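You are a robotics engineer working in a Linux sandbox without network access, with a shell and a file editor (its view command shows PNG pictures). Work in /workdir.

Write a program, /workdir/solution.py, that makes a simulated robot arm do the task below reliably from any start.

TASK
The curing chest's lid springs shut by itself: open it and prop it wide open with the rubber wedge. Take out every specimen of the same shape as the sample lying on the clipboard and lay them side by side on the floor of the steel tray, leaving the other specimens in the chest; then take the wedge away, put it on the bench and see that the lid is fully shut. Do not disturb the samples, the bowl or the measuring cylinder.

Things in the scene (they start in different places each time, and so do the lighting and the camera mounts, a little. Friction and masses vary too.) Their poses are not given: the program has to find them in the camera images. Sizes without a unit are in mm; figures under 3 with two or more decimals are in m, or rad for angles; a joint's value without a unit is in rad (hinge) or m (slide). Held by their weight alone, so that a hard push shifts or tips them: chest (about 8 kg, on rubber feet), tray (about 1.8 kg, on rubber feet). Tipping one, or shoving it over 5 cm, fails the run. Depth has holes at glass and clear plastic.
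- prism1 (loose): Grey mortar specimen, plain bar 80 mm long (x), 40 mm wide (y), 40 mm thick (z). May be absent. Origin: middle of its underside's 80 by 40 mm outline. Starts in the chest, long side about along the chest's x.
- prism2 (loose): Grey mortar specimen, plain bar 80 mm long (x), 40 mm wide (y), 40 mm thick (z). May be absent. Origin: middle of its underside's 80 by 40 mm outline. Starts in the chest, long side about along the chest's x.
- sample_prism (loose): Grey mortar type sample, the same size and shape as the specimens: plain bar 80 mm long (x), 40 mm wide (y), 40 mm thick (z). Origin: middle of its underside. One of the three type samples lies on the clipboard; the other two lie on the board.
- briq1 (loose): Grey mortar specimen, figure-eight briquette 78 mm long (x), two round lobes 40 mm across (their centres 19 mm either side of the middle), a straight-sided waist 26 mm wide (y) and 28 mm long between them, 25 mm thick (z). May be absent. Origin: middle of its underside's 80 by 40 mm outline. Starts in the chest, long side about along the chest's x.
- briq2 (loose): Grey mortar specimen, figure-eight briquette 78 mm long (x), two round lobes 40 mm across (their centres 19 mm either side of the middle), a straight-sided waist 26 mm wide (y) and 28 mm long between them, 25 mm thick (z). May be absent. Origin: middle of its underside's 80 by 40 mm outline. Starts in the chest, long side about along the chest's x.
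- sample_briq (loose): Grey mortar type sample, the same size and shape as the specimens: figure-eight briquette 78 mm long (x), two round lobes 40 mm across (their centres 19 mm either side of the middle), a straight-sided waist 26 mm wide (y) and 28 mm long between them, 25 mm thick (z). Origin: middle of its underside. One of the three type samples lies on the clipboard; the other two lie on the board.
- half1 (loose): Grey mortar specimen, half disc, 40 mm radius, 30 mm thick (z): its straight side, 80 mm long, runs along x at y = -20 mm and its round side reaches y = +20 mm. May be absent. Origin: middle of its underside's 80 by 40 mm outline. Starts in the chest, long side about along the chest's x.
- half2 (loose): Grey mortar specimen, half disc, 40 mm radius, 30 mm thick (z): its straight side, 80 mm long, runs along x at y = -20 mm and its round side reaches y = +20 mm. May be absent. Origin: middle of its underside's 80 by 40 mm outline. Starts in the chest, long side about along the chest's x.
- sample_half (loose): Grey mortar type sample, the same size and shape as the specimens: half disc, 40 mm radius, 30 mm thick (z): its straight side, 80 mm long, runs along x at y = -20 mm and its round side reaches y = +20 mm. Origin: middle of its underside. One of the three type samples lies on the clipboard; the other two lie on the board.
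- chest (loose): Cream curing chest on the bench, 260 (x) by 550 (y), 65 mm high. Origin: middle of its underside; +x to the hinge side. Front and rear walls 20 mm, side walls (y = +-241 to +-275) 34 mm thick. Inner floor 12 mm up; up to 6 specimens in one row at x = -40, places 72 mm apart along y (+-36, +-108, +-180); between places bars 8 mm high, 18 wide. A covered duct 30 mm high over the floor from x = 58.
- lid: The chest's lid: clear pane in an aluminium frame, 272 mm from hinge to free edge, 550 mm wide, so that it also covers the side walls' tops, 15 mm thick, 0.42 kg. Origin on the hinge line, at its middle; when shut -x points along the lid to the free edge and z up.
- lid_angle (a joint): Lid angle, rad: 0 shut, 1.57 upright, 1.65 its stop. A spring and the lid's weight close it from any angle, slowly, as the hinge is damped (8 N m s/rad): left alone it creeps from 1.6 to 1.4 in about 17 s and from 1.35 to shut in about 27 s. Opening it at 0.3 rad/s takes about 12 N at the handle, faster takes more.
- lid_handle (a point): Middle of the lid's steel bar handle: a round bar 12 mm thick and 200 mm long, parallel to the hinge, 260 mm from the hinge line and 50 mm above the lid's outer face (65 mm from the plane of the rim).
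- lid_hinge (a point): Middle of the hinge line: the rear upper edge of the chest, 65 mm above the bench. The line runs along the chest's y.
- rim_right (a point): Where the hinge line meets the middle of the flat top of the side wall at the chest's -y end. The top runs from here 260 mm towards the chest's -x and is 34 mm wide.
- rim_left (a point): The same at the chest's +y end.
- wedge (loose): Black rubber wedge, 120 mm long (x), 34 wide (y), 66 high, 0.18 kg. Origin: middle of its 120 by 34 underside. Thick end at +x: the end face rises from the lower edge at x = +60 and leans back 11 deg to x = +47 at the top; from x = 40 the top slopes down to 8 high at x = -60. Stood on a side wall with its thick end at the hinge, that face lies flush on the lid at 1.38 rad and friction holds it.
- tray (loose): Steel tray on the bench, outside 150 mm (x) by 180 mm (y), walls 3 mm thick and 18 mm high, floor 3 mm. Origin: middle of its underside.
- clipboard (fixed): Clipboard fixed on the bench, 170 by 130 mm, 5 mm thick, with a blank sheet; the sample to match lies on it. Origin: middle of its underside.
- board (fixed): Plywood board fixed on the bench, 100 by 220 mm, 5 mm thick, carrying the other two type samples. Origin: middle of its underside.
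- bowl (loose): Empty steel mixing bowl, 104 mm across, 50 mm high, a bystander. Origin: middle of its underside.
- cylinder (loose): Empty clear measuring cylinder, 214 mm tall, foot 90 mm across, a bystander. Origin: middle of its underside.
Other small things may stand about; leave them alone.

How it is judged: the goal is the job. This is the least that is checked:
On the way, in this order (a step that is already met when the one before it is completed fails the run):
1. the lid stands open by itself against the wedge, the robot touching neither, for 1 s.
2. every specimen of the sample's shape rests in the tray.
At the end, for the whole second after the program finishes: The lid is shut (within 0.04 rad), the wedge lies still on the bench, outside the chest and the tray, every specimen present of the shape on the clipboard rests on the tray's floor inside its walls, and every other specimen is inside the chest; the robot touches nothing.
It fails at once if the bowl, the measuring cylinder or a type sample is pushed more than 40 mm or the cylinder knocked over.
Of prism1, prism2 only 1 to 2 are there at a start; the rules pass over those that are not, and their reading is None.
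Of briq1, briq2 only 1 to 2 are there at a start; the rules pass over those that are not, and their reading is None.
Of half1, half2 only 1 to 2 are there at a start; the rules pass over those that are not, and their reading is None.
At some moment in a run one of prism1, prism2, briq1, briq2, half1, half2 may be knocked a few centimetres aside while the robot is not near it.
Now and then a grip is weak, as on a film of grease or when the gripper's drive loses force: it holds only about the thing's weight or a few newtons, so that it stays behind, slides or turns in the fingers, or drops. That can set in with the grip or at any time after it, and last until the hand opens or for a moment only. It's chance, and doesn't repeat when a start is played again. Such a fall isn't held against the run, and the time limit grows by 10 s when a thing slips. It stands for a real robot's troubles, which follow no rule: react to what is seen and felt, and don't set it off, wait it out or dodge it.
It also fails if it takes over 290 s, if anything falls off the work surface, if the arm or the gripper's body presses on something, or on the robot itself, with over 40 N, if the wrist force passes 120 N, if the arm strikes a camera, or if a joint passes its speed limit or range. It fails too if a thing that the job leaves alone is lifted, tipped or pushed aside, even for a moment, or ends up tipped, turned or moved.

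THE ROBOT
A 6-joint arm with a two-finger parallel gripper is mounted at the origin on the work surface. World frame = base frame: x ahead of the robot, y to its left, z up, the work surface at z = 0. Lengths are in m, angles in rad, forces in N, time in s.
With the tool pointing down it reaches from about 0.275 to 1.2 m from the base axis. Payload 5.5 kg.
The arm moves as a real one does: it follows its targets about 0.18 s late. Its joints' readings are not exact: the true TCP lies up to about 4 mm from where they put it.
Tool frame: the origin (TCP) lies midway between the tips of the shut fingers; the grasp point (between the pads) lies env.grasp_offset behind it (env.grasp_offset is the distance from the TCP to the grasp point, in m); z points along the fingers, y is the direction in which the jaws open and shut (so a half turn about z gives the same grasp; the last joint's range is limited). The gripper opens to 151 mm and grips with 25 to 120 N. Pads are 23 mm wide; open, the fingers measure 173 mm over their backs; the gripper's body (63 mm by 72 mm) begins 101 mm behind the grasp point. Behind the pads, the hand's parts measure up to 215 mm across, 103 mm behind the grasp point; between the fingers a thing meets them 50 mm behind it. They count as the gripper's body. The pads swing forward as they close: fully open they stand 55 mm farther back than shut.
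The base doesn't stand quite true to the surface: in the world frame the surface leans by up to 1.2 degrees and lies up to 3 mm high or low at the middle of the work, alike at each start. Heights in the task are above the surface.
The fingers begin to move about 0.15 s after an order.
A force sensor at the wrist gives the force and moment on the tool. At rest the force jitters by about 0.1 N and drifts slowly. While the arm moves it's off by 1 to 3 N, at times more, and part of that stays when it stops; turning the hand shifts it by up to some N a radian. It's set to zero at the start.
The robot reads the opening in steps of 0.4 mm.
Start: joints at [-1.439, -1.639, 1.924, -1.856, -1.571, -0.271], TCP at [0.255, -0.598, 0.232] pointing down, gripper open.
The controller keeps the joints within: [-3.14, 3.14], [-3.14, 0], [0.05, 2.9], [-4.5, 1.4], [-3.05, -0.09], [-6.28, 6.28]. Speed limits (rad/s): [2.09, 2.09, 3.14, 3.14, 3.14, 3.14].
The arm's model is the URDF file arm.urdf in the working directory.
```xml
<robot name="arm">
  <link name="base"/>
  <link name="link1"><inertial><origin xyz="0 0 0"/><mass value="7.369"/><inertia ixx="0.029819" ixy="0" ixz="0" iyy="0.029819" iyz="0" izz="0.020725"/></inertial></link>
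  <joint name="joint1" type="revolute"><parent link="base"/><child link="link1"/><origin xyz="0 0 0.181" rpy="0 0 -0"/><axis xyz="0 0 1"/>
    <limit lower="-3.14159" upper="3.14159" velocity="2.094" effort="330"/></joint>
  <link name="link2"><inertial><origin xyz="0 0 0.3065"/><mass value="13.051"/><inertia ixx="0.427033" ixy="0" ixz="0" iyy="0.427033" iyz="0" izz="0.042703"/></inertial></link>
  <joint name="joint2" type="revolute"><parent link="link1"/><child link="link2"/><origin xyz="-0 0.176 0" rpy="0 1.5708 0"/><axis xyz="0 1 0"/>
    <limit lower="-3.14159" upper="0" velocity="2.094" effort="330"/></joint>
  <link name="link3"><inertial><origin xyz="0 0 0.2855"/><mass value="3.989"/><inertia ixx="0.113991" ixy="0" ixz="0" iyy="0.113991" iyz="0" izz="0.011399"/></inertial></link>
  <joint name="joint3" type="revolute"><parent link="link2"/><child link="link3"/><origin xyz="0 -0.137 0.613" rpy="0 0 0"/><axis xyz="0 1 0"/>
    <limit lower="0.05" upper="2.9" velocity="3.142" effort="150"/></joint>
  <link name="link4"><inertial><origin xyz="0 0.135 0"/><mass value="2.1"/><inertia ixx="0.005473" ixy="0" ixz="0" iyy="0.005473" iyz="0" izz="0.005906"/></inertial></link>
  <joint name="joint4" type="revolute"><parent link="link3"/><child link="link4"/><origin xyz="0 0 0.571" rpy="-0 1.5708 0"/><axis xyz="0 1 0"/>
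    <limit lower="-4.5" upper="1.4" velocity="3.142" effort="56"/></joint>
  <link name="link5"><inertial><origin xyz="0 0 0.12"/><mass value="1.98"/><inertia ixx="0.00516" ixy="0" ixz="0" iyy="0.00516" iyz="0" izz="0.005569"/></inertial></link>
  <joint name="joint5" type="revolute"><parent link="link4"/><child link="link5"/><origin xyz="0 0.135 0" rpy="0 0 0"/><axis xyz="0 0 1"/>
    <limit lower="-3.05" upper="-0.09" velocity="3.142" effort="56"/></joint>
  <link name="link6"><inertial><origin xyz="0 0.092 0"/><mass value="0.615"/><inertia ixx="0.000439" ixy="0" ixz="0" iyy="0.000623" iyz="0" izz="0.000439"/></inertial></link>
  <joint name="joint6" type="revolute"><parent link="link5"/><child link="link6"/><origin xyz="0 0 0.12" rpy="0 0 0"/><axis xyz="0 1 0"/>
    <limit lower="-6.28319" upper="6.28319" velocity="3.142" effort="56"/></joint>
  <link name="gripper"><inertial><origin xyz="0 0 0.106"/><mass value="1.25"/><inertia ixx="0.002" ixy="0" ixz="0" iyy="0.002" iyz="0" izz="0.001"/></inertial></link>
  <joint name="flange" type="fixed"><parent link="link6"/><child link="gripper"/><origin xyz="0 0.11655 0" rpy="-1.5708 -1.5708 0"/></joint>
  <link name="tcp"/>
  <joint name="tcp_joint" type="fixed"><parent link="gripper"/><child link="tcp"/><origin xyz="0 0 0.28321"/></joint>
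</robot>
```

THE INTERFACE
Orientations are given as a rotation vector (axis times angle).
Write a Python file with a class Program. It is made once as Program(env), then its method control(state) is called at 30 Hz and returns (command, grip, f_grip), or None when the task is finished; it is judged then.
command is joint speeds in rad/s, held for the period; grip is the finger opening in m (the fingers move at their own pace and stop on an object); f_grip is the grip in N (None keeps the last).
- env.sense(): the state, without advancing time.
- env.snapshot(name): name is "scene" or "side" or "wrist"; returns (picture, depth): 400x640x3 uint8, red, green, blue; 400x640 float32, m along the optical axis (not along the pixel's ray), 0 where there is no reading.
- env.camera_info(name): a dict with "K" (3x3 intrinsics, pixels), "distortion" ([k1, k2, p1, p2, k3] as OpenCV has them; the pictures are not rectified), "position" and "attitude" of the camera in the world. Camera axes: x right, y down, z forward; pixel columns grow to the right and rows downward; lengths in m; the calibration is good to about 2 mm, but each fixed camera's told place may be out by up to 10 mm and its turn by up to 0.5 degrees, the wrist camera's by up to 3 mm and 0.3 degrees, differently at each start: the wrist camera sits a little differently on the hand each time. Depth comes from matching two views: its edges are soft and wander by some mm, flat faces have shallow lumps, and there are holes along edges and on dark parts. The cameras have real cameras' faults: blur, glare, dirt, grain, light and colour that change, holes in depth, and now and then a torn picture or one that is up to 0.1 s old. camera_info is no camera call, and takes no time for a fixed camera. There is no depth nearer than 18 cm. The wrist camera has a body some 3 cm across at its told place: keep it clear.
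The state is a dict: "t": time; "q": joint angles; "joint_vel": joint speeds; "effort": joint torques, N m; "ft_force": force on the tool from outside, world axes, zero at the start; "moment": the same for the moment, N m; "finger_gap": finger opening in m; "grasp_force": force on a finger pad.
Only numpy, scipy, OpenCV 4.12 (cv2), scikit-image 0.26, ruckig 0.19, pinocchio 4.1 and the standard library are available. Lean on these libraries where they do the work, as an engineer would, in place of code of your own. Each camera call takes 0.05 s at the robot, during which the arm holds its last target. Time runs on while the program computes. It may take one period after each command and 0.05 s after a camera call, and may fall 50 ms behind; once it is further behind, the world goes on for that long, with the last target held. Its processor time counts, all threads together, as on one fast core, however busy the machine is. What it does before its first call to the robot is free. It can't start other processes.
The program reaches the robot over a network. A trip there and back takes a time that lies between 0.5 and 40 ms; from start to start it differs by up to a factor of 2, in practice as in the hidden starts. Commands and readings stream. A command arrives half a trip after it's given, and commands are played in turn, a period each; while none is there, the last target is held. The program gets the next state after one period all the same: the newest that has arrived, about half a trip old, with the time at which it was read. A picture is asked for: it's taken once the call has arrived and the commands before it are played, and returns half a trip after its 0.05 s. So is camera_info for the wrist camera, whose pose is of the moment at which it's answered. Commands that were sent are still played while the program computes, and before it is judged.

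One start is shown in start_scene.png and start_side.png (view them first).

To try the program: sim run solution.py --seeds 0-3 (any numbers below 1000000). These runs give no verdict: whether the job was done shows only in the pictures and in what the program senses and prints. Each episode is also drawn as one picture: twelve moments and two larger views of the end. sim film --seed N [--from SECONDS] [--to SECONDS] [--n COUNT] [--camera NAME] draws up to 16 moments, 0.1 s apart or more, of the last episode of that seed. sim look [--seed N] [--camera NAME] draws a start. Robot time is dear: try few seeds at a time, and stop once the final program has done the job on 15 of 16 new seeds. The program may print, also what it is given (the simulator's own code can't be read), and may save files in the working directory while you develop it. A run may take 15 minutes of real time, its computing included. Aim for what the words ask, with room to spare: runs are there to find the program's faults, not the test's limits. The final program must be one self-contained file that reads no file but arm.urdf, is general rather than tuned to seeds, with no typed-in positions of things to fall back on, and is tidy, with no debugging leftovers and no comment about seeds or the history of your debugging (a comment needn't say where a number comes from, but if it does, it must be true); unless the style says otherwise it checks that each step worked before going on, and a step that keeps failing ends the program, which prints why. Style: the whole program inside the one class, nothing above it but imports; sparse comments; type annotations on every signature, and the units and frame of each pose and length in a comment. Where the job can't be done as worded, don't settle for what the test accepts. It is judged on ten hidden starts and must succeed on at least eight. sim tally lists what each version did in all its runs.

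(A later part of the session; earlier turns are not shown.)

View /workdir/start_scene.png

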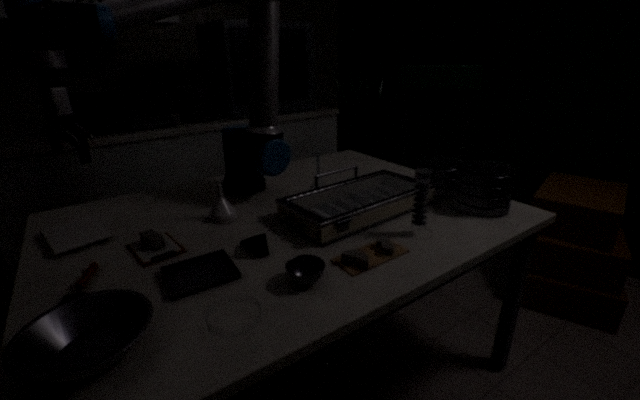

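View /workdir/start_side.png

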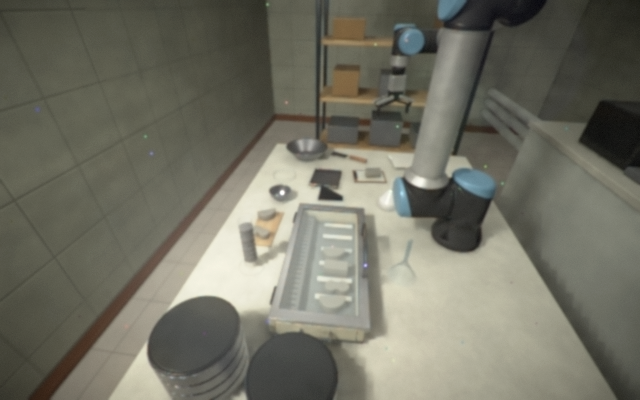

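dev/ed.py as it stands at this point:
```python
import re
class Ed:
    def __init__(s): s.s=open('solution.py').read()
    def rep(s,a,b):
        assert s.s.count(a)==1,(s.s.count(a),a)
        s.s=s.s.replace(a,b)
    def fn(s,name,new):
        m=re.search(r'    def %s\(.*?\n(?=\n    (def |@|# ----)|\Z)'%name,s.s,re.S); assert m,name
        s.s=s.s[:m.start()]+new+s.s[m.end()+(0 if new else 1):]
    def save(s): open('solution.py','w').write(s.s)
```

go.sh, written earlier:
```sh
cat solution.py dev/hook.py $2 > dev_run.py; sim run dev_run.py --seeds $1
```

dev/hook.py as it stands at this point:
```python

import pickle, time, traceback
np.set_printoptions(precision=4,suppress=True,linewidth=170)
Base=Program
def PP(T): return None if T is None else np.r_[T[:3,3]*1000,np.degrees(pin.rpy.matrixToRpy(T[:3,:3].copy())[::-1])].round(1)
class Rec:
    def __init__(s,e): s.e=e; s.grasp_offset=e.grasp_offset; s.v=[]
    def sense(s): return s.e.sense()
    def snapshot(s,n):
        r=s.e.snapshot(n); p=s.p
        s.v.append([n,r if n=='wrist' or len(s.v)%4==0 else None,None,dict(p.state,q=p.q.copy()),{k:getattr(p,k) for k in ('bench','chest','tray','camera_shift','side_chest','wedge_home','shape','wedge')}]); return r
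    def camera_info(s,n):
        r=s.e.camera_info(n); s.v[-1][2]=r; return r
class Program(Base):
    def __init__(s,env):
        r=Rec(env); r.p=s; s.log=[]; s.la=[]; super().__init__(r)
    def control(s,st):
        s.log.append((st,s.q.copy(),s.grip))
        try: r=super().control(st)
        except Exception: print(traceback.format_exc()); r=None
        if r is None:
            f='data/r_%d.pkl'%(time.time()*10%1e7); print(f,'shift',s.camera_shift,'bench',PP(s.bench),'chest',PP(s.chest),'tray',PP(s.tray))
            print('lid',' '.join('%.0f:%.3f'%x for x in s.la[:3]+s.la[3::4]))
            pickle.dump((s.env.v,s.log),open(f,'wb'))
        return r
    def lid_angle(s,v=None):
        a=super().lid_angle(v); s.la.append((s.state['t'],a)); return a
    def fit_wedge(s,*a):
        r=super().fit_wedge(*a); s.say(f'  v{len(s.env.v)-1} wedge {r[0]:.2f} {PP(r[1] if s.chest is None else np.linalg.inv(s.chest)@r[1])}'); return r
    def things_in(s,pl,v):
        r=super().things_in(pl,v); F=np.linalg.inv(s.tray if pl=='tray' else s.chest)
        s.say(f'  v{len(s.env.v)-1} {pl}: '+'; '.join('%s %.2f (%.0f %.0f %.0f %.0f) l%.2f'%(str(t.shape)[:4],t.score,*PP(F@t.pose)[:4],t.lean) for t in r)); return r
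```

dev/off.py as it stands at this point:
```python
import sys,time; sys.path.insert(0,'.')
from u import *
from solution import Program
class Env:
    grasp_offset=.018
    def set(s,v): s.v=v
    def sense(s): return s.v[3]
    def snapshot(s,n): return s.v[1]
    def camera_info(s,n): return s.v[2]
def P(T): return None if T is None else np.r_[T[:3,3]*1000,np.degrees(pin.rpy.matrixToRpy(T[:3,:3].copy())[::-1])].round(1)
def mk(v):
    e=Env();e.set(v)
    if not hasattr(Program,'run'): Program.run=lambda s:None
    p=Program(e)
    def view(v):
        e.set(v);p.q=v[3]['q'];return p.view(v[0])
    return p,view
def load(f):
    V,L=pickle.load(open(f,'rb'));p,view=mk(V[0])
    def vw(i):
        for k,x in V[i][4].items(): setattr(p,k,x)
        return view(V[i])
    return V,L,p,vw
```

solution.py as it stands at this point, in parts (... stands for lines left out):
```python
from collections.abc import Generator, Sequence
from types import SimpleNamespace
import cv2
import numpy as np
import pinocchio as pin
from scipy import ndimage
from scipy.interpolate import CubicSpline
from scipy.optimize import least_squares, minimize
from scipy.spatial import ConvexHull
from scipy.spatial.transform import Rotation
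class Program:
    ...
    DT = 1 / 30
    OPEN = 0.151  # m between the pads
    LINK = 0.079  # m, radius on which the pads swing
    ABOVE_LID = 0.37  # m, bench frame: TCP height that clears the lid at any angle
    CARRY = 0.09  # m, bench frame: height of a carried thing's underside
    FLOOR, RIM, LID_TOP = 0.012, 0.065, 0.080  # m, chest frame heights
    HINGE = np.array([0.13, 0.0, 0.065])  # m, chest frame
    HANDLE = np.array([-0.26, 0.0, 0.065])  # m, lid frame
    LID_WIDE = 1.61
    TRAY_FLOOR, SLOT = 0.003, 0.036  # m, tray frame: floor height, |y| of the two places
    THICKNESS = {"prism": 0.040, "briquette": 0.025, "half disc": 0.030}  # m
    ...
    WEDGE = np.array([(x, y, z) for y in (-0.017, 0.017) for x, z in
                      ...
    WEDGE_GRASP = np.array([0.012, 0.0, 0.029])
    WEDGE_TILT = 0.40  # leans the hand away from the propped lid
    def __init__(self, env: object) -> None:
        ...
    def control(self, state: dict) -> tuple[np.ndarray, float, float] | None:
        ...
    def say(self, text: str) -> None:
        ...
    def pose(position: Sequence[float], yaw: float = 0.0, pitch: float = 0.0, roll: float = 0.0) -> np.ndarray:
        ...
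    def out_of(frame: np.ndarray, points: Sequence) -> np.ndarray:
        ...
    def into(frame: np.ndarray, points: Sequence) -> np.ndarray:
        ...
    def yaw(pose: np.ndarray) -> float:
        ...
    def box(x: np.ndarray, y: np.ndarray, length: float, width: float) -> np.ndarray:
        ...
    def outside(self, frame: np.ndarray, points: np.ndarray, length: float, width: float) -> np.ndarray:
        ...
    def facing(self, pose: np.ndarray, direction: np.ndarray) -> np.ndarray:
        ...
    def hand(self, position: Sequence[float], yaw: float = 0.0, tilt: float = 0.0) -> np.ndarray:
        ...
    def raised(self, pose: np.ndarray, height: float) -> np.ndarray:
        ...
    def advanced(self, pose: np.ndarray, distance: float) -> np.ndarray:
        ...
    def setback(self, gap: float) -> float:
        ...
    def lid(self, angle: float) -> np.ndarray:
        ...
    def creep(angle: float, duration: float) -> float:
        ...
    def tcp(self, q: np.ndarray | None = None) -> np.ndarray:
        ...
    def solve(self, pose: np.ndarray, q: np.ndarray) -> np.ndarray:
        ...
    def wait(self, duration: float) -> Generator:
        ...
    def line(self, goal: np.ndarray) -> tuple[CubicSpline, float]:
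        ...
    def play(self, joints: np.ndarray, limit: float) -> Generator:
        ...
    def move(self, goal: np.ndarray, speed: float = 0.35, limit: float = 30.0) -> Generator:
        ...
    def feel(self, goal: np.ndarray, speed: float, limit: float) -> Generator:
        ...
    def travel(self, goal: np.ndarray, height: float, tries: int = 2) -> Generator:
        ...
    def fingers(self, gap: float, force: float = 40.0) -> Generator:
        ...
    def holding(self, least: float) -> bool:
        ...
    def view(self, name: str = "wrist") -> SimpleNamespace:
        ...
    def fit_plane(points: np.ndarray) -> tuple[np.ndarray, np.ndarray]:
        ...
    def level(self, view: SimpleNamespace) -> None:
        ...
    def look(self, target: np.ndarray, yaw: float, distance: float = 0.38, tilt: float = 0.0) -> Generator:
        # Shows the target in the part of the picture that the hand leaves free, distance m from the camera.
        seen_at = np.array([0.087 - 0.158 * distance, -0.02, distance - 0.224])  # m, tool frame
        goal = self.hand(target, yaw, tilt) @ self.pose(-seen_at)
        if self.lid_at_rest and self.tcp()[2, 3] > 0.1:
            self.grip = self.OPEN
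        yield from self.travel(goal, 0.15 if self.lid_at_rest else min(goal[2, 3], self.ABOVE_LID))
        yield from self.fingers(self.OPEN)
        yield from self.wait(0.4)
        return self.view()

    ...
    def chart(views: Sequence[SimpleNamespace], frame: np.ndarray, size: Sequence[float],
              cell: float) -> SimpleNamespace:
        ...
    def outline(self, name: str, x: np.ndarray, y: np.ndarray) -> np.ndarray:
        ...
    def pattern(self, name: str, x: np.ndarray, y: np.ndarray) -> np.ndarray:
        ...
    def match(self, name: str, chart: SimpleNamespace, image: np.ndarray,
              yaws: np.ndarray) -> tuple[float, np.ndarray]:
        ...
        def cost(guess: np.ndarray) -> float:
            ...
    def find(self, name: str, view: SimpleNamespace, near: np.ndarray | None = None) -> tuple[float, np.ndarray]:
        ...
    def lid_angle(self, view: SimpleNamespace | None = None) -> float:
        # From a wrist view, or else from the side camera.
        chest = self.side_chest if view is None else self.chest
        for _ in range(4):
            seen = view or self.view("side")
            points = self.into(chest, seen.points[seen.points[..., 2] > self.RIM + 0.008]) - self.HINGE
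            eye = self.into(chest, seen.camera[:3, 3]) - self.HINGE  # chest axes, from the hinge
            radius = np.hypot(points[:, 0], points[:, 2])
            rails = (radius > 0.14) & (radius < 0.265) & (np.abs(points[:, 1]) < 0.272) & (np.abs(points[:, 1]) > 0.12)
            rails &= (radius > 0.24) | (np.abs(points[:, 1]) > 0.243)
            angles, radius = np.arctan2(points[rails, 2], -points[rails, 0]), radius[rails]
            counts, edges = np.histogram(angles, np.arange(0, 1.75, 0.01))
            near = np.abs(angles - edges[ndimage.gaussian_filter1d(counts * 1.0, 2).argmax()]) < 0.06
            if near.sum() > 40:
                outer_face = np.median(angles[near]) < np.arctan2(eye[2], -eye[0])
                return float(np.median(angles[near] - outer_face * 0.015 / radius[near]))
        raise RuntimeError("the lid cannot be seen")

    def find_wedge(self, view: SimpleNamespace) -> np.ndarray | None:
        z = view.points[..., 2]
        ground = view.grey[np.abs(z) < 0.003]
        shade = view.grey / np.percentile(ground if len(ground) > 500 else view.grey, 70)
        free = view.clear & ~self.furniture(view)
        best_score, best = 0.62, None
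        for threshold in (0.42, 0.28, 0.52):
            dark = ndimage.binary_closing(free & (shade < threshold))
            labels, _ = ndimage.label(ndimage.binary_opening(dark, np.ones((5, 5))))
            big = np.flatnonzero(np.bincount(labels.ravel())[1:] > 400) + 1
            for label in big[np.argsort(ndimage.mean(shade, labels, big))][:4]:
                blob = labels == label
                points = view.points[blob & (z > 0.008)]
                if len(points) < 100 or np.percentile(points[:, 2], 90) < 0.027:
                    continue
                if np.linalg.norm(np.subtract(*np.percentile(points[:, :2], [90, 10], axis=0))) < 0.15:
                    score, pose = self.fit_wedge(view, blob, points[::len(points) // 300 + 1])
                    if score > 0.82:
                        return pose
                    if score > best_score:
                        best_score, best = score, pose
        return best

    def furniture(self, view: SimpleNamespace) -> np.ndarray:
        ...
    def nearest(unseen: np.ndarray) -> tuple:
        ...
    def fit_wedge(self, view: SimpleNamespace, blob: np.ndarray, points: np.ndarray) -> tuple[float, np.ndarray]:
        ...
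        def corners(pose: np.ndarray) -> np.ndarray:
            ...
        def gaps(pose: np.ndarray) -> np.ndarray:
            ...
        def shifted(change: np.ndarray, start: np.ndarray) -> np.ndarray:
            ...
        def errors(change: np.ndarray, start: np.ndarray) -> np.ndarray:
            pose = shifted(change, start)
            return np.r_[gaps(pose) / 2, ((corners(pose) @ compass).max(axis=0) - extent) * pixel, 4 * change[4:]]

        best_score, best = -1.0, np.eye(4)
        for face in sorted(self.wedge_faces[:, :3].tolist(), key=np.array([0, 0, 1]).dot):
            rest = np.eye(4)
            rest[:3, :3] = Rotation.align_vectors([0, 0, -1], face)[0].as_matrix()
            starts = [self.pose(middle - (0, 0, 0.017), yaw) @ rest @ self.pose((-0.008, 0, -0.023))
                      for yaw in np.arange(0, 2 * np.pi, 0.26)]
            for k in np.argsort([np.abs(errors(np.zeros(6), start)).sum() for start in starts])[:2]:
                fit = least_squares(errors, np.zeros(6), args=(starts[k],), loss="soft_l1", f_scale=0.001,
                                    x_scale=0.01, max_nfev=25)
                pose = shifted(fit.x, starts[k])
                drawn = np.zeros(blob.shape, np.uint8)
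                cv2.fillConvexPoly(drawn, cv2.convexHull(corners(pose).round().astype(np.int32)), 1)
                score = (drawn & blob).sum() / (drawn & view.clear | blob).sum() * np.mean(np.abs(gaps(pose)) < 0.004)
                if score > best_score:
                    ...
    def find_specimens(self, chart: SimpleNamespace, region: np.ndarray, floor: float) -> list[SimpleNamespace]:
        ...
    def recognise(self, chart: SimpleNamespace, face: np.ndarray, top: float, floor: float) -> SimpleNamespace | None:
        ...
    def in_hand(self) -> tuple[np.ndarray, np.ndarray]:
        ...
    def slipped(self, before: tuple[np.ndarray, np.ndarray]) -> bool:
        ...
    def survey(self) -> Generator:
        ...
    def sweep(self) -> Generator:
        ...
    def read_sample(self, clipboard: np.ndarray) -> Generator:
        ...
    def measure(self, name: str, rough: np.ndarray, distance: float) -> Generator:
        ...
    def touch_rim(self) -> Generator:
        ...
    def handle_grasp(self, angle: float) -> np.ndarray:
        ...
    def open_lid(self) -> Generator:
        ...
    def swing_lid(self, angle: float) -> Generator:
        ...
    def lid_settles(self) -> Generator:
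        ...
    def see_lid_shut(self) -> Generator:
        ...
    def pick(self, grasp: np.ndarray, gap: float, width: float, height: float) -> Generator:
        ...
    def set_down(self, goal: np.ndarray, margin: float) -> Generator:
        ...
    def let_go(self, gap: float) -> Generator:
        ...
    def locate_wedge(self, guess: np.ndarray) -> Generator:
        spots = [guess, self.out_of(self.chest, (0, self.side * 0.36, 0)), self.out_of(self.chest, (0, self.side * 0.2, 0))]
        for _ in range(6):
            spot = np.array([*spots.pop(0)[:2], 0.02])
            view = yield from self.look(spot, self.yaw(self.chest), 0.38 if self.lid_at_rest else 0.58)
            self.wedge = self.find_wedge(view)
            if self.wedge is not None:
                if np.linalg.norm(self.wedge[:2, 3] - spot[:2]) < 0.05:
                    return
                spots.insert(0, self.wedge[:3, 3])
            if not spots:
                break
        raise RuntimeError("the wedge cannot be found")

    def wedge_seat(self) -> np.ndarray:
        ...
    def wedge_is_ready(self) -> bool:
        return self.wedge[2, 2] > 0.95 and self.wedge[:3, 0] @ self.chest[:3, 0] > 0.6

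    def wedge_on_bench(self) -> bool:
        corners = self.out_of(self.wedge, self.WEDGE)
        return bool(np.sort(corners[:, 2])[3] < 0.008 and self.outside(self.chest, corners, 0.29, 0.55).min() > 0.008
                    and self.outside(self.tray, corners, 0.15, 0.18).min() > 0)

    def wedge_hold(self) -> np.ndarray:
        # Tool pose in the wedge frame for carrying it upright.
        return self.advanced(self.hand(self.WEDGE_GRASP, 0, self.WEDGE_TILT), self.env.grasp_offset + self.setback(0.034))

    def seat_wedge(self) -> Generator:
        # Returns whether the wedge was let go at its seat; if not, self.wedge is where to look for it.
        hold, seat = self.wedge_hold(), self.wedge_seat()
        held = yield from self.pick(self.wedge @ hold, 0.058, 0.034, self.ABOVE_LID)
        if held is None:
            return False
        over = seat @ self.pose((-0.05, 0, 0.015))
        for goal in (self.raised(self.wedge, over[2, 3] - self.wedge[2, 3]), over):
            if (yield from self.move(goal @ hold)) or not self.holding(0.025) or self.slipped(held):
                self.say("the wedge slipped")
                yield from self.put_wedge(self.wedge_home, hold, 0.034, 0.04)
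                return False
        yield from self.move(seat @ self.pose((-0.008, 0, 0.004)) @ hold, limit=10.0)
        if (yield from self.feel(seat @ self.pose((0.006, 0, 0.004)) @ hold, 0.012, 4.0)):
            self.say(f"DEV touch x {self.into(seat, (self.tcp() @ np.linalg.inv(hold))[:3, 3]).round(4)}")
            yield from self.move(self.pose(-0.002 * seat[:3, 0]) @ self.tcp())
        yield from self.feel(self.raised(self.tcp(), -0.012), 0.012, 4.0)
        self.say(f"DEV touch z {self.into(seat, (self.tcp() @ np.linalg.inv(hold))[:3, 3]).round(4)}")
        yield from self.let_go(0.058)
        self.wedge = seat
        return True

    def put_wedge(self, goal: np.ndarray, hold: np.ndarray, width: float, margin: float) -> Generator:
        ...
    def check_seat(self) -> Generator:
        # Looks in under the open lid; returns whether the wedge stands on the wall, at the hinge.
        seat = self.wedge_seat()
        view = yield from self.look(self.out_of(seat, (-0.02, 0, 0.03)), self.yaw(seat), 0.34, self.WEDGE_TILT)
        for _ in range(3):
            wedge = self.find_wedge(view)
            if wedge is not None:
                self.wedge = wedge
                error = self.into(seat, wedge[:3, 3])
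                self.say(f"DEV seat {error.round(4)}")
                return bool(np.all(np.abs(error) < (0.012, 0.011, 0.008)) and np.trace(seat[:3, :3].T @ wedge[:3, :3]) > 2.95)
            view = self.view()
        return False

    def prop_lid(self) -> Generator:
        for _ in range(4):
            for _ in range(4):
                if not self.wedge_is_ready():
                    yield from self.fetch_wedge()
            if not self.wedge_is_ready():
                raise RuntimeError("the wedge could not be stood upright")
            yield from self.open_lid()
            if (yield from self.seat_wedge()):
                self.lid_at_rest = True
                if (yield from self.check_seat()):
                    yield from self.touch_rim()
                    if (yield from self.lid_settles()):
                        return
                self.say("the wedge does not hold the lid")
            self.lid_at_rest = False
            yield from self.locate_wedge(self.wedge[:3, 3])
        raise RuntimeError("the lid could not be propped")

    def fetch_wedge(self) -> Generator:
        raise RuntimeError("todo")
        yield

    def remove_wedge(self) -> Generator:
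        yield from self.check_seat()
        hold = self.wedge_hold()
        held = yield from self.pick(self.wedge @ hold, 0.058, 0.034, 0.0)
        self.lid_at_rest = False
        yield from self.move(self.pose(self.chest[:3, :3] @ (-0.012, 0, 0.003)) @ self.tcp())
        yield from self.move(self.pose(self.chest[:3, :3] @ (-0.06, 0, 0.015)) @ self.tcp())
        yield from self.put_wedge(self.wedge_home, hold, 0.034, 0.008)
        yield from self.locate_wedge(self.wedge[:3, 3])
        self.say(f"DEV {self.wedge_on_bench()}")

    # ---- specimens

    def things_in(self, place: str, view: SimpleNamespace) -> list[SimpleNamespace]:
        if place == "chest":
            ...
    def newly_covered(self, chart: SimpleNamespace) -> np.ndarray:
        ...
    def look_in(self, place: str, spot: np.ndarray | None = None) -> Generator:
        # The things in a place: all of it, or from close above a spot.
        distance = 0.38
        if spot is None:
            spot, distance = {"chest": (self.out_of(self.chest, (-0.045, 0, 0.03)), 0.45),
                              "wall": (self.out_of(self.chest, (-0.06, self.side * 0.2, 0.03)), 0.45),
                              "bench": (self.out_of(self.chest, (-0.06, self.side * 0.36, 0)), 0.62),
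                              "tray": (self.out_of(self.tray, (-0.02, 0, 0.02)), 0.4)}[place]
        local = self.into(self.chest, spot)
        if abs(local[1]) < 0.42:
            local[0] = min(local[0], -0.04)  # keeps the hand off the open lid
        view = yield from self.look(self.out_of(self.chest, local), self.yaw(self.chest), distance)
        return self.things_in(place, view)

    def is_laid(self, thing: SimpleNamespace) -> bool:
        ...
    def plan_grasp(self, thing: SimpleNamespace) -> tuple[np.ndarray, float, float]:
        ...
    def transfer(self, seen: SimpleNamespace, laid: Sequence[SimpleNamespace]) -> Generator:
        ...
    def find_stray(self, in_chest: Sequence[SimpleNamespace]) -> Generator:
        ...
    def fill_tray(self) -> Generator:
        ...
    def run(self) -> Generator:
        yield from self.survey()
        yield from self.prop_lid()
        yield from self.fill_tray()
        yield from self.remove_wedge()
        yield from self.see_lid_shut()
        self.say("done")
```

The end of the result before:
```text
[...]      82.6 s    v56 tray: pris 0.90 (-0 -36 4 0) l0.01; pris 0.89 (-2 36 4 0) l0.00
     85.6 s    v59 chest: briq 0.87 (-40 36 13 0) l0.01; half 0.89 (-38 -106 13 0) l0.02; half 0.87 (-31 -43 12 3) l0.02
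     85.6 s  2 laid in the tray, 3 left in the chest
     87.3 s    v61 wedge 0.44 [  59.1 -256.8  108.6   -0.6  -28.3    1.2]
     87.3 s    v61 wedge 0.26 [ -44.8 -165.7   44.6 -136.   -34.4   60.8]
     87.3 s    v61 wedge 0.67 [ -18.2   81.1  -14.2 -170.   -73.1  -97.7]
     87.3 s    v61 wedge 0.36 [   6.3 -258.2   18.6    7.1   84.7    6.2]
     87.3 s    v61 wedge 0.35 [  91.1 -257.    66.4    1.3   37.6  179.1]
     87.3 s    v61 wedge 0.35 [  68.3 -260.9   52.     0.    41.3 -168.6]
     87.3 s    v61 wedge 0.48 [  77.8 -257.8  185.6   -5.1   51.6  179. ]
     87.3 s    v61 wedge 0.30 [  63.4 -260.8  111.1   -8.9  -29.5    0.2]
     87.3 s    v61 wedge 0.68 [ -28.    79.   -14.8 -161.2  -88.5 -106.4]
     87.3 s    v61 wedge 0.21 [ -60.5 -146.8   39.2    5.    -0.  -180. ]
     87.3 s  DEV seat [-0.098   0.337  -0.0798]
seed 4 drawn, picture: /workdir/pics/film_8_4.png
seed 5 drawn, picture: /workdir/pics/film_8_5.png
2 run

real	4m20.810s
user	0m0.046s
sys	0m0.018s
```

```bash
cd /workdir; rm data/r_2184408.pkl; cat > dev/a6.py <<'E'
from off import *
V,L,p,vw=load('data/r_2179173.pkl')
a=[];b=[]
for i,an in ((19,1.47),(20,1.44),(22,1.38)):
    p.lid_angle=lambda:an
    v=vw(i);z=v.points[...,2];sh=v.grey/np.percentile(v.grey[abs(z)<.003],70);fr=v.clear&~p.furniture(v)
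    a.append(V[i][1][0][...,::-1]);b.append(np.dstack([fr,sh<.42,sh<.28]).astype(np.uint8)*255)
cv2.imwrite('o.png',np.vstack([np.hstack(a),np.hstack(b)]))
E
python3 dev/a6.py; sim film --seed 5 --from 86 --to 88.5 --n 4 --camera wrist
```

View /workdir/o.png

```text
picture: /workdir/pics/part_0_5.png
```

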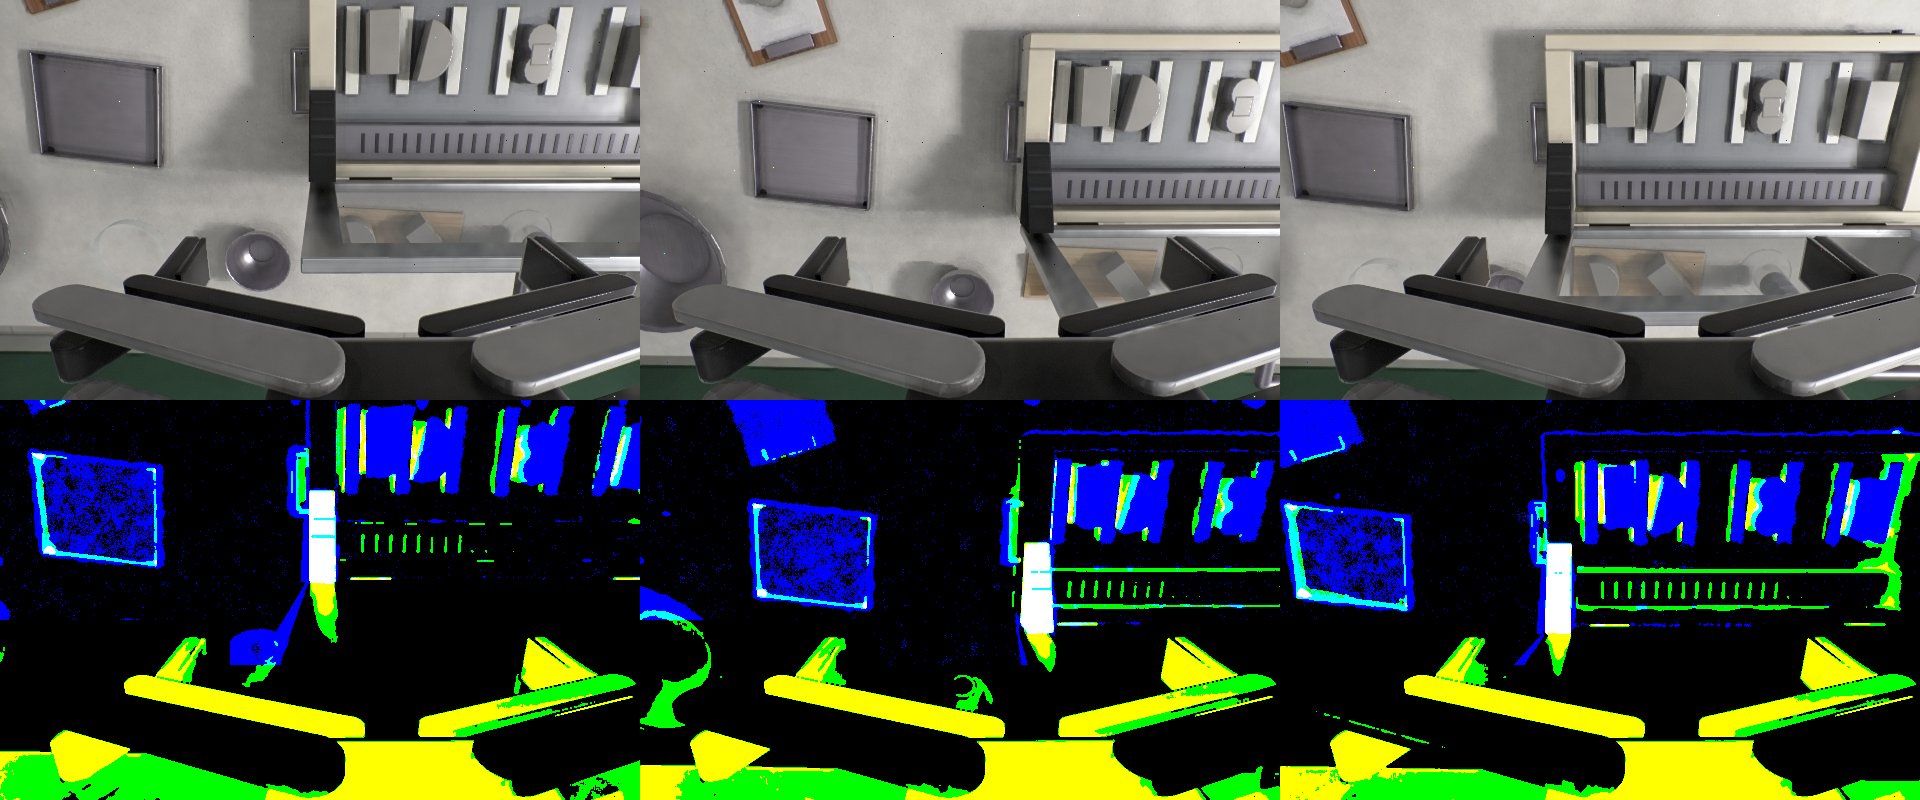

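```bash
cd /workdir; cat > dev/e2.py <<'E'
from ed import *
e=Ed()
e.rep("""            rails &= (radius > 0.24) | (np.abs(points[:, 1]) > 0.243)
""","""            rails &= (radius > 0.24) | (np.abs(points[:, 1]) > 0.243)
            if view is None:
                rails &= points[:, 1] * self.side < 0  # the hand works at the other end
""")
e.rep("""                score = (drawn & blob).sum() / (drawn & view.clear | blob).sum() * np.mean(np.abs(gaps(pose)) < 0.004)
""","""                hidden = max(0.0, 1 - (drawn & view.clear).sum() / (cv2.contourArea(hull) + 1))
                score = (drawn & blob).sum() / (drawn & view.clear | blob).sum() * np.mean(np.abs(gaps(pose)) < 0.004)
                score -= 0.4 * hidden + 0.3 * (self.out_of(pose, self.WEDGE)[:, 2].min() < -0.006)
""")
e.rep("""                cv2.fillConvexPoly(drawn, cv2.convexHull(corners(pose).round().astype(np.int32)), 1)
""","""                hull = cv2.convexHull(corners(pose).round().astype(np.int32))
                cv2.fillConvexPoly(drawn, hull, 1)
""")
e.rep("best_score, best = 0.62, None","best_score, best = 0.7, None")
e.rep("""        if (yield from self.feel(seat @ self.pose((0.006, 0, 0.004)) @ hold, 0.012, 4.0)):
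            self.say(f"DEV touch x {self.into(seat, (self.tcp() @ np.linalg.inv(hold))[:3, 3]).round(4)}")
            yield from self.move(self.pose(-0.002 * seat[:3, 0]) @ self.tcp())
""","""        yield from self.feel(seat @ self.pose((0.008, 0, 0.005)) @ hold, 0.01, 4.0)
""")
e.rep("(-0.008, 0, 0.004)","(-0.009, 0, 0.005)")
e.fn('wedge_hold','''    def wedge_hold(self, tilt: float, turn: float = 0.0) -> np.ndarray:
        # Tool pose in the wedge frame for a grip across its width.
        return self.advanced(self.hand(self.WEDGE_GRASP, turn, tilt), self.env.grasp_offset + self.setback(0.034))
''')
e.rep("self.wedge_hold(), self","self.wedge_hold(self.WEDGE_TILT), self")
e.rep("""            if wedge is not None:
                self.wedge = wedge
""","""            if wedge is not None and np.linalg.norm(wedge[:3, 3] - seat[:3, 3]) < 0.06:
                self.wedge = wedge
""")
e.fn('fetch_wedge','''    def plan_fetch(self, angle: float) -> tuple[np.ndarray, float, np.ndarray]:
        # Tool pose in the wedge frame, width gripped (m) and the wedge's next pose, given the lid's angle.
        up = self.wedge[2, :3]  # wedge frame
        if self.wedge_is_ready():
            return self.wedge_hold(max(self.WEDGE_TILT, 1.72 - angle if angle > 1.17 else 0)), 0.034, self.wedge_home
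        if abs(up[1]) < 0.5:
            back = self.wedge[:3, 1] @ self.chest[:3, 1] < 0
            hold = self.wedge_hold(np.arctan2(-up[0], up[2])) @ self.pose((0, 0, 0), np.pi * back)
            face = min(self.wedge_faces.tolist(), key=np.r_[up, 0].dot)
            return hold, 0.034, self.wedge_home @ self.pose((0, 0, -face[3]), 0, np.arctan2(face[0], -face[2]))
        # On its side: gripped by its ends, laid where the hand has room to lean, then rolled upright.
        sign = np.sign(up[1])
        x = self.into(self.chest, self.wedge_home[:3, 3])[0]
        upright = self.chest @ self.pose((x, self.side * 0.39, 0), np.pi * (sign == self.side))
        lying = upright @ self.pose((0, 0, 0.017), 0, 0, sign * np.pi / 2)
        if np.allclose(self.wedge, lying, atol=0.2) and np.allclose(self.wedge[:3, 3], lying[:3, 3], atol=0.012):
            tip, goal = self.pose((0, -0.002 * sign, 0.003), 0, 0, -0.62 * sign), upright
        else:
            tip, goal = self.pose((0, -0.006 * sign, 0.007), 0, 0, -np.arctan2(up[1], up[2])), lying
        return tip @ self.advanced(self.hand((0, 0, 0), -sign * np.pi / 2), self.setback(0.12)), 0.12, goal

    def fetch_wedge(self) -> Generator:
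        # One try at bringing the wedge to the bench beside the chest, nearer to upright than it was.
        angle = self.lid_angle()
        under_lid = self.outside(self.chest, self.out_of(self.wedge, self.WEDGE), 0.26, 0.55).min() < 0
        if under_lid and angle < (1.2 if self.wedge_is_ready() and self.lid_at_rest else 1.5):
            yield from self.open_lid()
            yield from self.locate_wedge(self.wedge[:3, 3])
            angle = self.lid_angle()
        elif not under_lid and not self.lid_at_rest:
            yield from self.see_lid_shut()
        hold, width, goal = self.plan_fetch(angle)
        held = yield from self.pick(self.wedge @ hold, width + 0.024, width, 0.14 if self.lid_at_rest else self.ABOVE_LID)
        if held is not None:
            if under_lid:
                self.lid_at_rest = False
                back = np.clip(self.into(self.chest, self.wedge[:3, 3])[0], 0, 0.07)
                yield from self.move(self.pose(self.chest[:3, :3] @ (-0.15 * back, 0, 0.004)) @ self.tcp(), 0.02)
                rise = max(self.CARRY - self.out_of(self.wedge, self.WEDGE)[:, 2].min() - 0.004, 0)
                yield from self.move(self.pose(self.chest[:3, :3] @ (-0.85 * back, 0, rise)) @ self.tcp(), 0.08)
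            yield from self.put_wedge(goal, hold, width, held)
        yield from self.locate_wedge(self.wedge[:3, 3])
''')
e.fn('put_wedge','''    def put_wedge(self, goal: np.ndarray, hold: np.ndarray, width: float, held: tuple) -> Generator:
        # hold: tool pose in the wedge frame; width: m; held: its view from when it was gripped
        if self.holding(width - 0.012):
            yield from self.travel(self.raised(goal @ hold, 0.07), (goal @ hold)[2, 3] + self.CARRY)
        if self.holding(width - 0.012):
            yield from self.set_down(goal @ hold, 0.06 if self.slipped(held) else 0.008)
        self.wedge = self.tcp() @ np.linalg.inv(hold)
        yield from self.let_go(width + 0.024)
''')
e.rep("hold, 0.034, 0.04)","hold, 0.034, held)")
e.fn('remove_wedge','''    def remove_wedge(self) -> Generator:
        if not (yield from self.check_seat()):
            yield from self.locate_wedge(self.wedge[:3, 3])
        for _ in range(4):
            yield from self.fetch_wedge()
            if self.wedge_on_bench():
                self.say("the wedge is on the bench")
                return
        raise RuntimeError("the wedge could not be put on the bench")
''')
e.rep("""            view = yield from self.look(spot, self.yaw(self.chest), 0.38 if self.lid_at_rest else 0.58)
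            self.wedge = self.find_wedge(view)
""","""            view = yield from self.look(self.before_lid(spot), self.yaw(self.chest), 0.4 if self.lid_at_rest else 0.58)
            self.wedge = self.find_wedge(view)
""")
e.rep("""        local = self.into(self.chest, spot)
        if abs(local[1]) < 0.42:
            local[0] = min(local[0], -0.04)  # keeps the hand off the open lid
""","""        local = self.into(self.chest, spot)
        if abs(local[1]) < 0.42:
            local[0] = min(local[0], -0.055)  # keeps the hand off the open lid
""")
e.rep("""            view = yield from self.look(self.before_lid(spot), self.yaw(self.chest), 0.4 if self.lid_at_rest else 0.58)
""","""            view = yield from self.look(spot, self.yaw(self.chest), 0.38 if self.lid_angle() < 0.1 else 0.58)
""")
e.rep("0.15 if self.lid_at_rest else min(goal[2, 3], self.ABOVE_LID))","0.15 if self.chest is None or goal[2, 3] < self.ABOVE_LID else self.ABOVE_LID)")
e.save()
E
python3 dev/e2.py; python3 - <<'E'
s=open('dev/hook.py').read()
s=s.replace("s.v=[]\n","s.v=[]; s.dir='data/r%d'%(time.time()*10%1e6); os.makedirs(s.dir); print(s.dir)\n").replace("import pickle,","import os, pickle,")
s=s.replace("r if n=='wrist' or len(s.v)%4==0 else None","(r[0],r[1].astype(np.float16))")
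s=s.replace("s.v[-1][2]=r; return r","s.v[-1][2]=r\n        if n=='wrist' or len(s.v)%8==1: pickle.dump(s.v[-1],open(s.dir+'/%d.pkl'%(len(s.v)-1),'wb'))\n        s.v[-1]=[0,0,0]; return r")
s=s.replace("f='data/r_%d.pkl'%(time.time()*10%1e7); print(f,","f=s.env.dir+'/log.pkl'; print(").replace("(s.env.v,s.log)","(None,s.log)").replace("s.la[:3]+s.la[3::4]","[x for i,x in enumerate(s.la) if i%5==0 or x[0]-s.la[i-1][0]>1.5]")
open('dev/hook.py','w').write(s)
s=open('dev/off.py').read()
s=s.replace("V,L=pickle.load(open(f,'rb'));p,view=mk(V[0])","V={int(g.split('/')[-1][:-4]):pickle.load(open(g,'rb')) for g in glob.glob(f+'/[0-9]*')};L=None\n    for v in V.values(): v[1]=(v[1][0],v[1][1].astype(np.float32))\n    p,view=mk(V[0])")
open('dev/off.py','w').write(s)
E
df -h . | tail -1; time sh dev/go.sh 4-5
```

```text
/dev/vda        252G  2.3G   79G   3% /
seed 4: ran (107.27 s, 1.0 s of it while the program computed)
  peaks (forces smoothed over 0.04 s; joint_speed as a share of its limit): {'wrist_N': 36.62, 'joint_speed': 0.61}
  printed:
    data/r185411
      1.8 s    v1 wedge 0.88 [ 516.2 -185.8   -0.5    0.2    0.1    0.5]
      7.1 s  the sample is a half disc
     13.6 s    v10 wedge 0.95 [  23.9 -406.8    0.1    5.9   -0.2   -0.1]
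     35.6 s  DEV touch z [-0.001   0.0001  0.0018]
     37.7 s    v18 wedge 0.87 [  69.2 -258.8   65.6    1.9   -0.    -0.1]
     37.7 s  DEV seat [-0.0008 -0.0008  0.0006]
     41.2 s  DEV rim 0.0029
     58.8 s  the lid rests on the wedge at 1.34 rad
     60.8 s    v59 chest: pris 0.88 (-42 112 13 -4) l0.01; half 0.89 (-42 -106 13 0) l0.01; pris 0.89 (-36 -175 12 5) l0.01; briq 0.87 (-33 39 13 2) l0.01
     62.1 s    v60 chest: pris 0.88 (-43 111 13 -3) l0.02; half 0.89 (-42 -107 13 -2) l0.01; pris 0.89 (-37 -176 13 4) l0.00; briq 0.88 (-34 38 12 -0) l0.01
     62.1 s  DEV grasp [0.     0.     0.0083] 0.056 0.04
     70.4 s  DEV down 0.0001
     73.6 s    v64 tray: half 0.89 (0 -37 4 -2) l0.01
     76.5 s    v67 chest: pris 0.88 (-42 111 13 -2) l0.01; pris 0.89 (-36 -175 12 4) l0.01; briq 0.87 (-33 38 12 4) l0.02
     76.5 s  1 laid in the tray, 3 left in the chest
     78.2 s    v69 wedge 0.92 [  59.8 -259.    65.4    1.3   -0.     0. ]
     78.2 s  DEV seat [-0.0102 -0.001   0.0004]
     90.4 s    v75 wedge 0.92 [  24.2 -408.2   -0.2   -0.1   -0.5    0. ]
     90.4 s  the wedge is on the bench
    105.8 s  done
    shift [ 0.0012 -0.0001 -0.    ] bench [ 0.   0.   3.9  0.   0.2 -0.7] chest [535.9 220.    0.   -5.5   0.    0. ] tray [ 577.1 -385.3    0.    -5.2    0.     0. ]
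    lid 11:-0.017 14:-0.020 17:-0.021 26:1.626 38:1.540 42:1.491 44:1.469 46:1.430 48:1.388 51:1.377 53:1.364 55:1.352 57:1.339 59:1.333 74:1.274 78:1.259 87:1.020 90:0.893 94:0.739 98:0.441 103:0.098 106:-0.018
seed 5: stopped at 132.15 s: the force at the wrist passed 120 N (132.15 s, 12.24 s of it while the program computed)
  peaks (forces smoothed over 0.04 s; joint_speed as a share of its limit): {'wrist_N': 150.6, 'joint_speed': 0.61}
  printed:
    data/r185409
      1.8 s    v1 wedge 0.85 [ 445.3 -177.8   -0.1   -3.8   -1.    -0. ]
      7.3 s  the sample is a prism
     13.2 s    v10 wedge 0.95 [ -67.2 -419.4   -0.1   -2.3   -0.2    0. ]
     34.7 s  DEV touch z [-0.0022  0.0001  0.0019]
     36.8 s    v18 wedge 0.74 [  67.6 -259.9   65.4    2.    -0.1   -0.1]
     36.8 s    v18 wedge 0.15 [-76.2  67.2  23.8  14.7   5.3  86.9]
     36.8 s    v18 wedge -0.07 [-53.2 -92.3  19.6 153.5   0.9 -90. ]
     36.8 s    v18 wedge 0.49 [  56.8 -258.   101.1  178.6   28.8  179.9]
     36.8 s    v18 wedge 0.78 [  98.4 -259.1   57.9  178.2  -49.1    1.4]
     36.8 s    v18 wedge 0.57 [  61.  -258.1  104.4 -176.5   29.4 -172.9]
     36.8 s    v18 wedge 0.22 [ -70.5   11.4   21.4 -175.7   -0.4   89.1]
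     36.8 s    v18 wedge -0.04 [-51.9 -91.8  21.4 152.8   1.1 -90. ]
     36.8 s    v18 wedge 0.48 [ 292.5 -350.9   27.   133.7   -3.1  -79. ]
     36.8 s  DEV seat [ 0.0284 -0.0011 -0.0071]
     36.8 s  the wedge does not hold the lid
     40.3 s    v21 wedge 0.86 [  68.8 -258.3   65.8    1.2    0.4    0. ]
     53.6 s  DEV touch z [-0.0011  0.0001  0.0012]
     55.7 s    v29 wedge 0.75 [  68.  -259.6   65.6    1.1   -0.    -0.1]
     55.7 s    v29 wedge 0.04 [ -18.2   81.6  -14.2 -166.6  -74.3 -102.8]
     55.7 s    v29 wedge 0.00 [ -64.2 -124.8   22.8  178.2    0.1  -90.1]
     55.7 s    v29 wedge 0.87 [  68.8 -257.5   66.    -1.6    0.     0. ]
     55.7 s  DEV seat [-0.0012  0.0005  0.001 ]
     60.3 s  DEV rim 0.0017
     81.6 s  the lid rests on the wedge at 1.30 rad
     83.6 s    v78 chest: pris 0.89 (-42 182 12 3) l0.01; briq 0.87 (-40 36 12 0) l0.01; pris 0.89 (-35 107 12 -5) l0.02; half 0.89 (-38 -106 13 0) l0.01; half 0.89 (-30 -44 13 -0) l0.01
     85.1 s    v79 chest: pris 0.90 (-42 182 13 3) l0.02; briq 0.88 (-41 36 13 -4) l0.01; half 0.87 (-38 -106 12 0) l0.01; pris 0.90 (-35 108 13 -4) l0.01; half 0.86 (-32 -42 13 0) l0.01
     85.1 s  DEV grasp [0.     0.     0.0114] 0.056 0.04
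     94.1 s  DEV down -0.0004
     97.3 s    v83 tray: pris 0.89 (0 -37 4 2) l0.01
    100.2 s    v86 chest: briq 0.87 (-40 36 12 0) l0.02; pris 0.89 (-35 107 13 -5) l0.01; half 0.88 (-38 -106 13 0) l0.01; half 0.89 (-30 -44 13 0) l0.02
    101.6 s    v87 chest: briq 0.87 (-42 37 13 -2) l0.02; half 0.87 (-38 -106 12 -0) l0.01; pris 0.90 (-35 107 13 -4) l0.02; half 0.87 (-32 -43 13 1) l0.01
    101.6 s  DEV grasp [0.     0.     0.0114] 0.056 0.04
    110.2 s  DEV down -0.0003
    113.2 s    v91 tray: pris 0.90 (0 -37 4 2) l0.01; pris 0.90 (-0 36 4 0) l0.00
    116.2 s    v94 chest: briq 0.88 (-42 36 13 0) l0.01; half 0.89 (-38 -106 13 0) l0.02; half 0.87 (-30 -43 13 2) l0.02
    116.2 s  2 laid in the tray, 3 left in the chest
    117.8 s    v96 wedge 0.47 [  55.6 -257.2  107.3    0.3  -28.5    1.3]
    117.8 s    v96 wedge 0.06 [ -64.9 -125.    20.9  178.4    0.   -90.1]
    117.8 s    v96 wedge 0.05 [  -6.1   54.2  -10.4 -100.9  -56.6   95.2]
    117.8 s    v96 wedge 0.18 [  57.4 -258.    77.7  180.    -0.1  179.9]
    117.8 s    v96 wedge 0.28 [  82.  -258.5   56.7  180.   -56.3  180. ]
    117.8 s    v96 wedge 0.51 [  78.  -253.6  185.4    1.6   52.8  178.1]
    117.8 s    v96 wedge 0.30 [  68.7 -255.6   50.9 -179.5  -58.7 -178. ]
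    117.8 s    v96 wedge 0.29 [  60.5 -257.5  110.2   -5.   -30.     2. ]
    117.8 s    v96 wedge -0.12 [ -60.4 -130.3   21.4    4.7   -0.7  -91.7]
    117.8 s    v96 wedge 0.09 [ -16.9   81.   -11.1 -168.7  -73.1  -99.4]
    117.8 s    v98 wedge 0.45 [  56.4 -260.7  108.    -3.3  -28.6    1.5]
    117.8 s    v98 wedge 0.04 [ -64.7 -124.    20.4  177.8    0.1  -90.3]
    117.8 s    v98 wedge 0.17 [-82.5  56.3  21.1  25.5   3.5  89.3]
    117.8 s    v98 wedge 0.18 [  57.6 -260.6   78.3  177.2   -0.1  179.8]
    117.8 s    v98 wedge 0.28 [  82.7 -258.1   57.9 -179.9  -56.4  180. ]
    117.8 s    v98 wedge 0.30 [  68.2 -254.9   50.4 -177.   -59.1  179.8]
    117.8 s    v98 wedge 0.50 [  78.6 -252.9  185.2    2.9   53.6  177.2]
    117.8 s    v98 wedge 0.28 [  60.7 -257.9  110.2   -5.6  -29.8    1.3]
    117.8 s    v98 wedge 0.23 [ -68.1    6.7   17.1 -169.2    3.5   86.1]
    117.8 s    v98 wedge 0.07 [ -63.2 -128.    23.7 -177.1    0.1  -90. ]
    117.8 s    v98 wedge 0.58 [ 224.1 -327.8   51.8   17.    32.8   90. ]
    117.8 s    v100 wedge 0.45 [  55.7 -260.6  107.6   -2.9  -28.4    0.5]
    117.8 s    v100 wedge -0.07 [-53.9 -93.1  17.7 155.3   4.4 -90.1]
    117.8 s    v100 wedge 0.27 [ -72.3   12.8   26.1 -177.7    0.3   89.8]
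    117.8 s    v100 wedge 0.18 [  57.3 -256.7   77.7 -177.8   -0.1 -180. ]
    117.8 s    v100 wedge 0.29 [  84.  -258.1   58.5  179.9  -56.4 -179.9]
    117.8 s    v100 wedge 0.30 [  68.  -254.6   50.3 -177.2  -59.   180. ]
    117.8 s    v100 wedge 0.39 [  58.8 -261.6  152.2  -10.8  -63.2 -175. ]
    117.8 s    v100 wedge 0.30 [  59.6 -259.   109.8   -5.5  -29.5    2.9]
    117.8 s    v100 wedge 0.24 [ -69.9   11.7   20.6 -175.9    1.5   88. ]
    117.8 s    v100 wedge -0.04 [-52.3 -93.   19.5 155.5   3.9 -90.1]
    126.3 s    v104 wedge 0.52 [  37.1 -245.2   78.6  176.2   32.9 -101.2]
    126.3 s    v104 wedge -0.13 [-16.7  56.8 -13.3 -91.5 -62.  119.7]
    126.3 s    v104 wedge 0.42 [ 244.4 -385.1   28.4  131.4    0.1   90.1]
    126.3 s    v104 wedge 0.68 [  22.  -259.5   86.9 -179.3   32.3 -179.9]
    126.3 s    v104 wedge 0.36 [  12.9 -270.7   83.7 -162.6   26.8 -168.4]
    126.3 s    v104 wedge -0.12 [ -46.5   47.8  -26.9 -126.6  -40.7  -34.1]
    126.3 s    v104 wedge 0.34 [ 240.8 -331.3   28.1 -133.1   -0.2  -90. ]
    128.8 s    v107 wedge 0.88 [  58.3 -258.9   66.6   -0.4   -0.    -1.3]
    130.1 s    v110 wedge 0.55 [  45.6 -254.2  101.4 -167.2   31.1 -170.4]
    130.1 s    v110 wedge 0.37 [ 242.  -381.6   30.1  128.6   -0.1   90. ]
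    130.1 s    v110 wedge 0.74 [  39.9 -259.    54.5    0.4   -1.3   -0.2]
    130.1 s    v110 wedge 0.42 [  28.9 -263.7   91.6 -155.7   27.9 -161.9]
    130.1 s    v110 wedge 0.38 [ 232.  -329.9   29.4 -120.6    0.1  -89.8]
    130.1 s    v110 wedge -0.04 [ -57.1  -53.9  -24.2 -122.8  -73.   -45.8]
seed 4 drawn, picture: /workdir/pics/film_10_4.png
seed 5 drawn, picture: /workdir/pics/film_10_5.png
2 run

real	7m7.180s
user	0m0.076s
sys	0m0.028s
```

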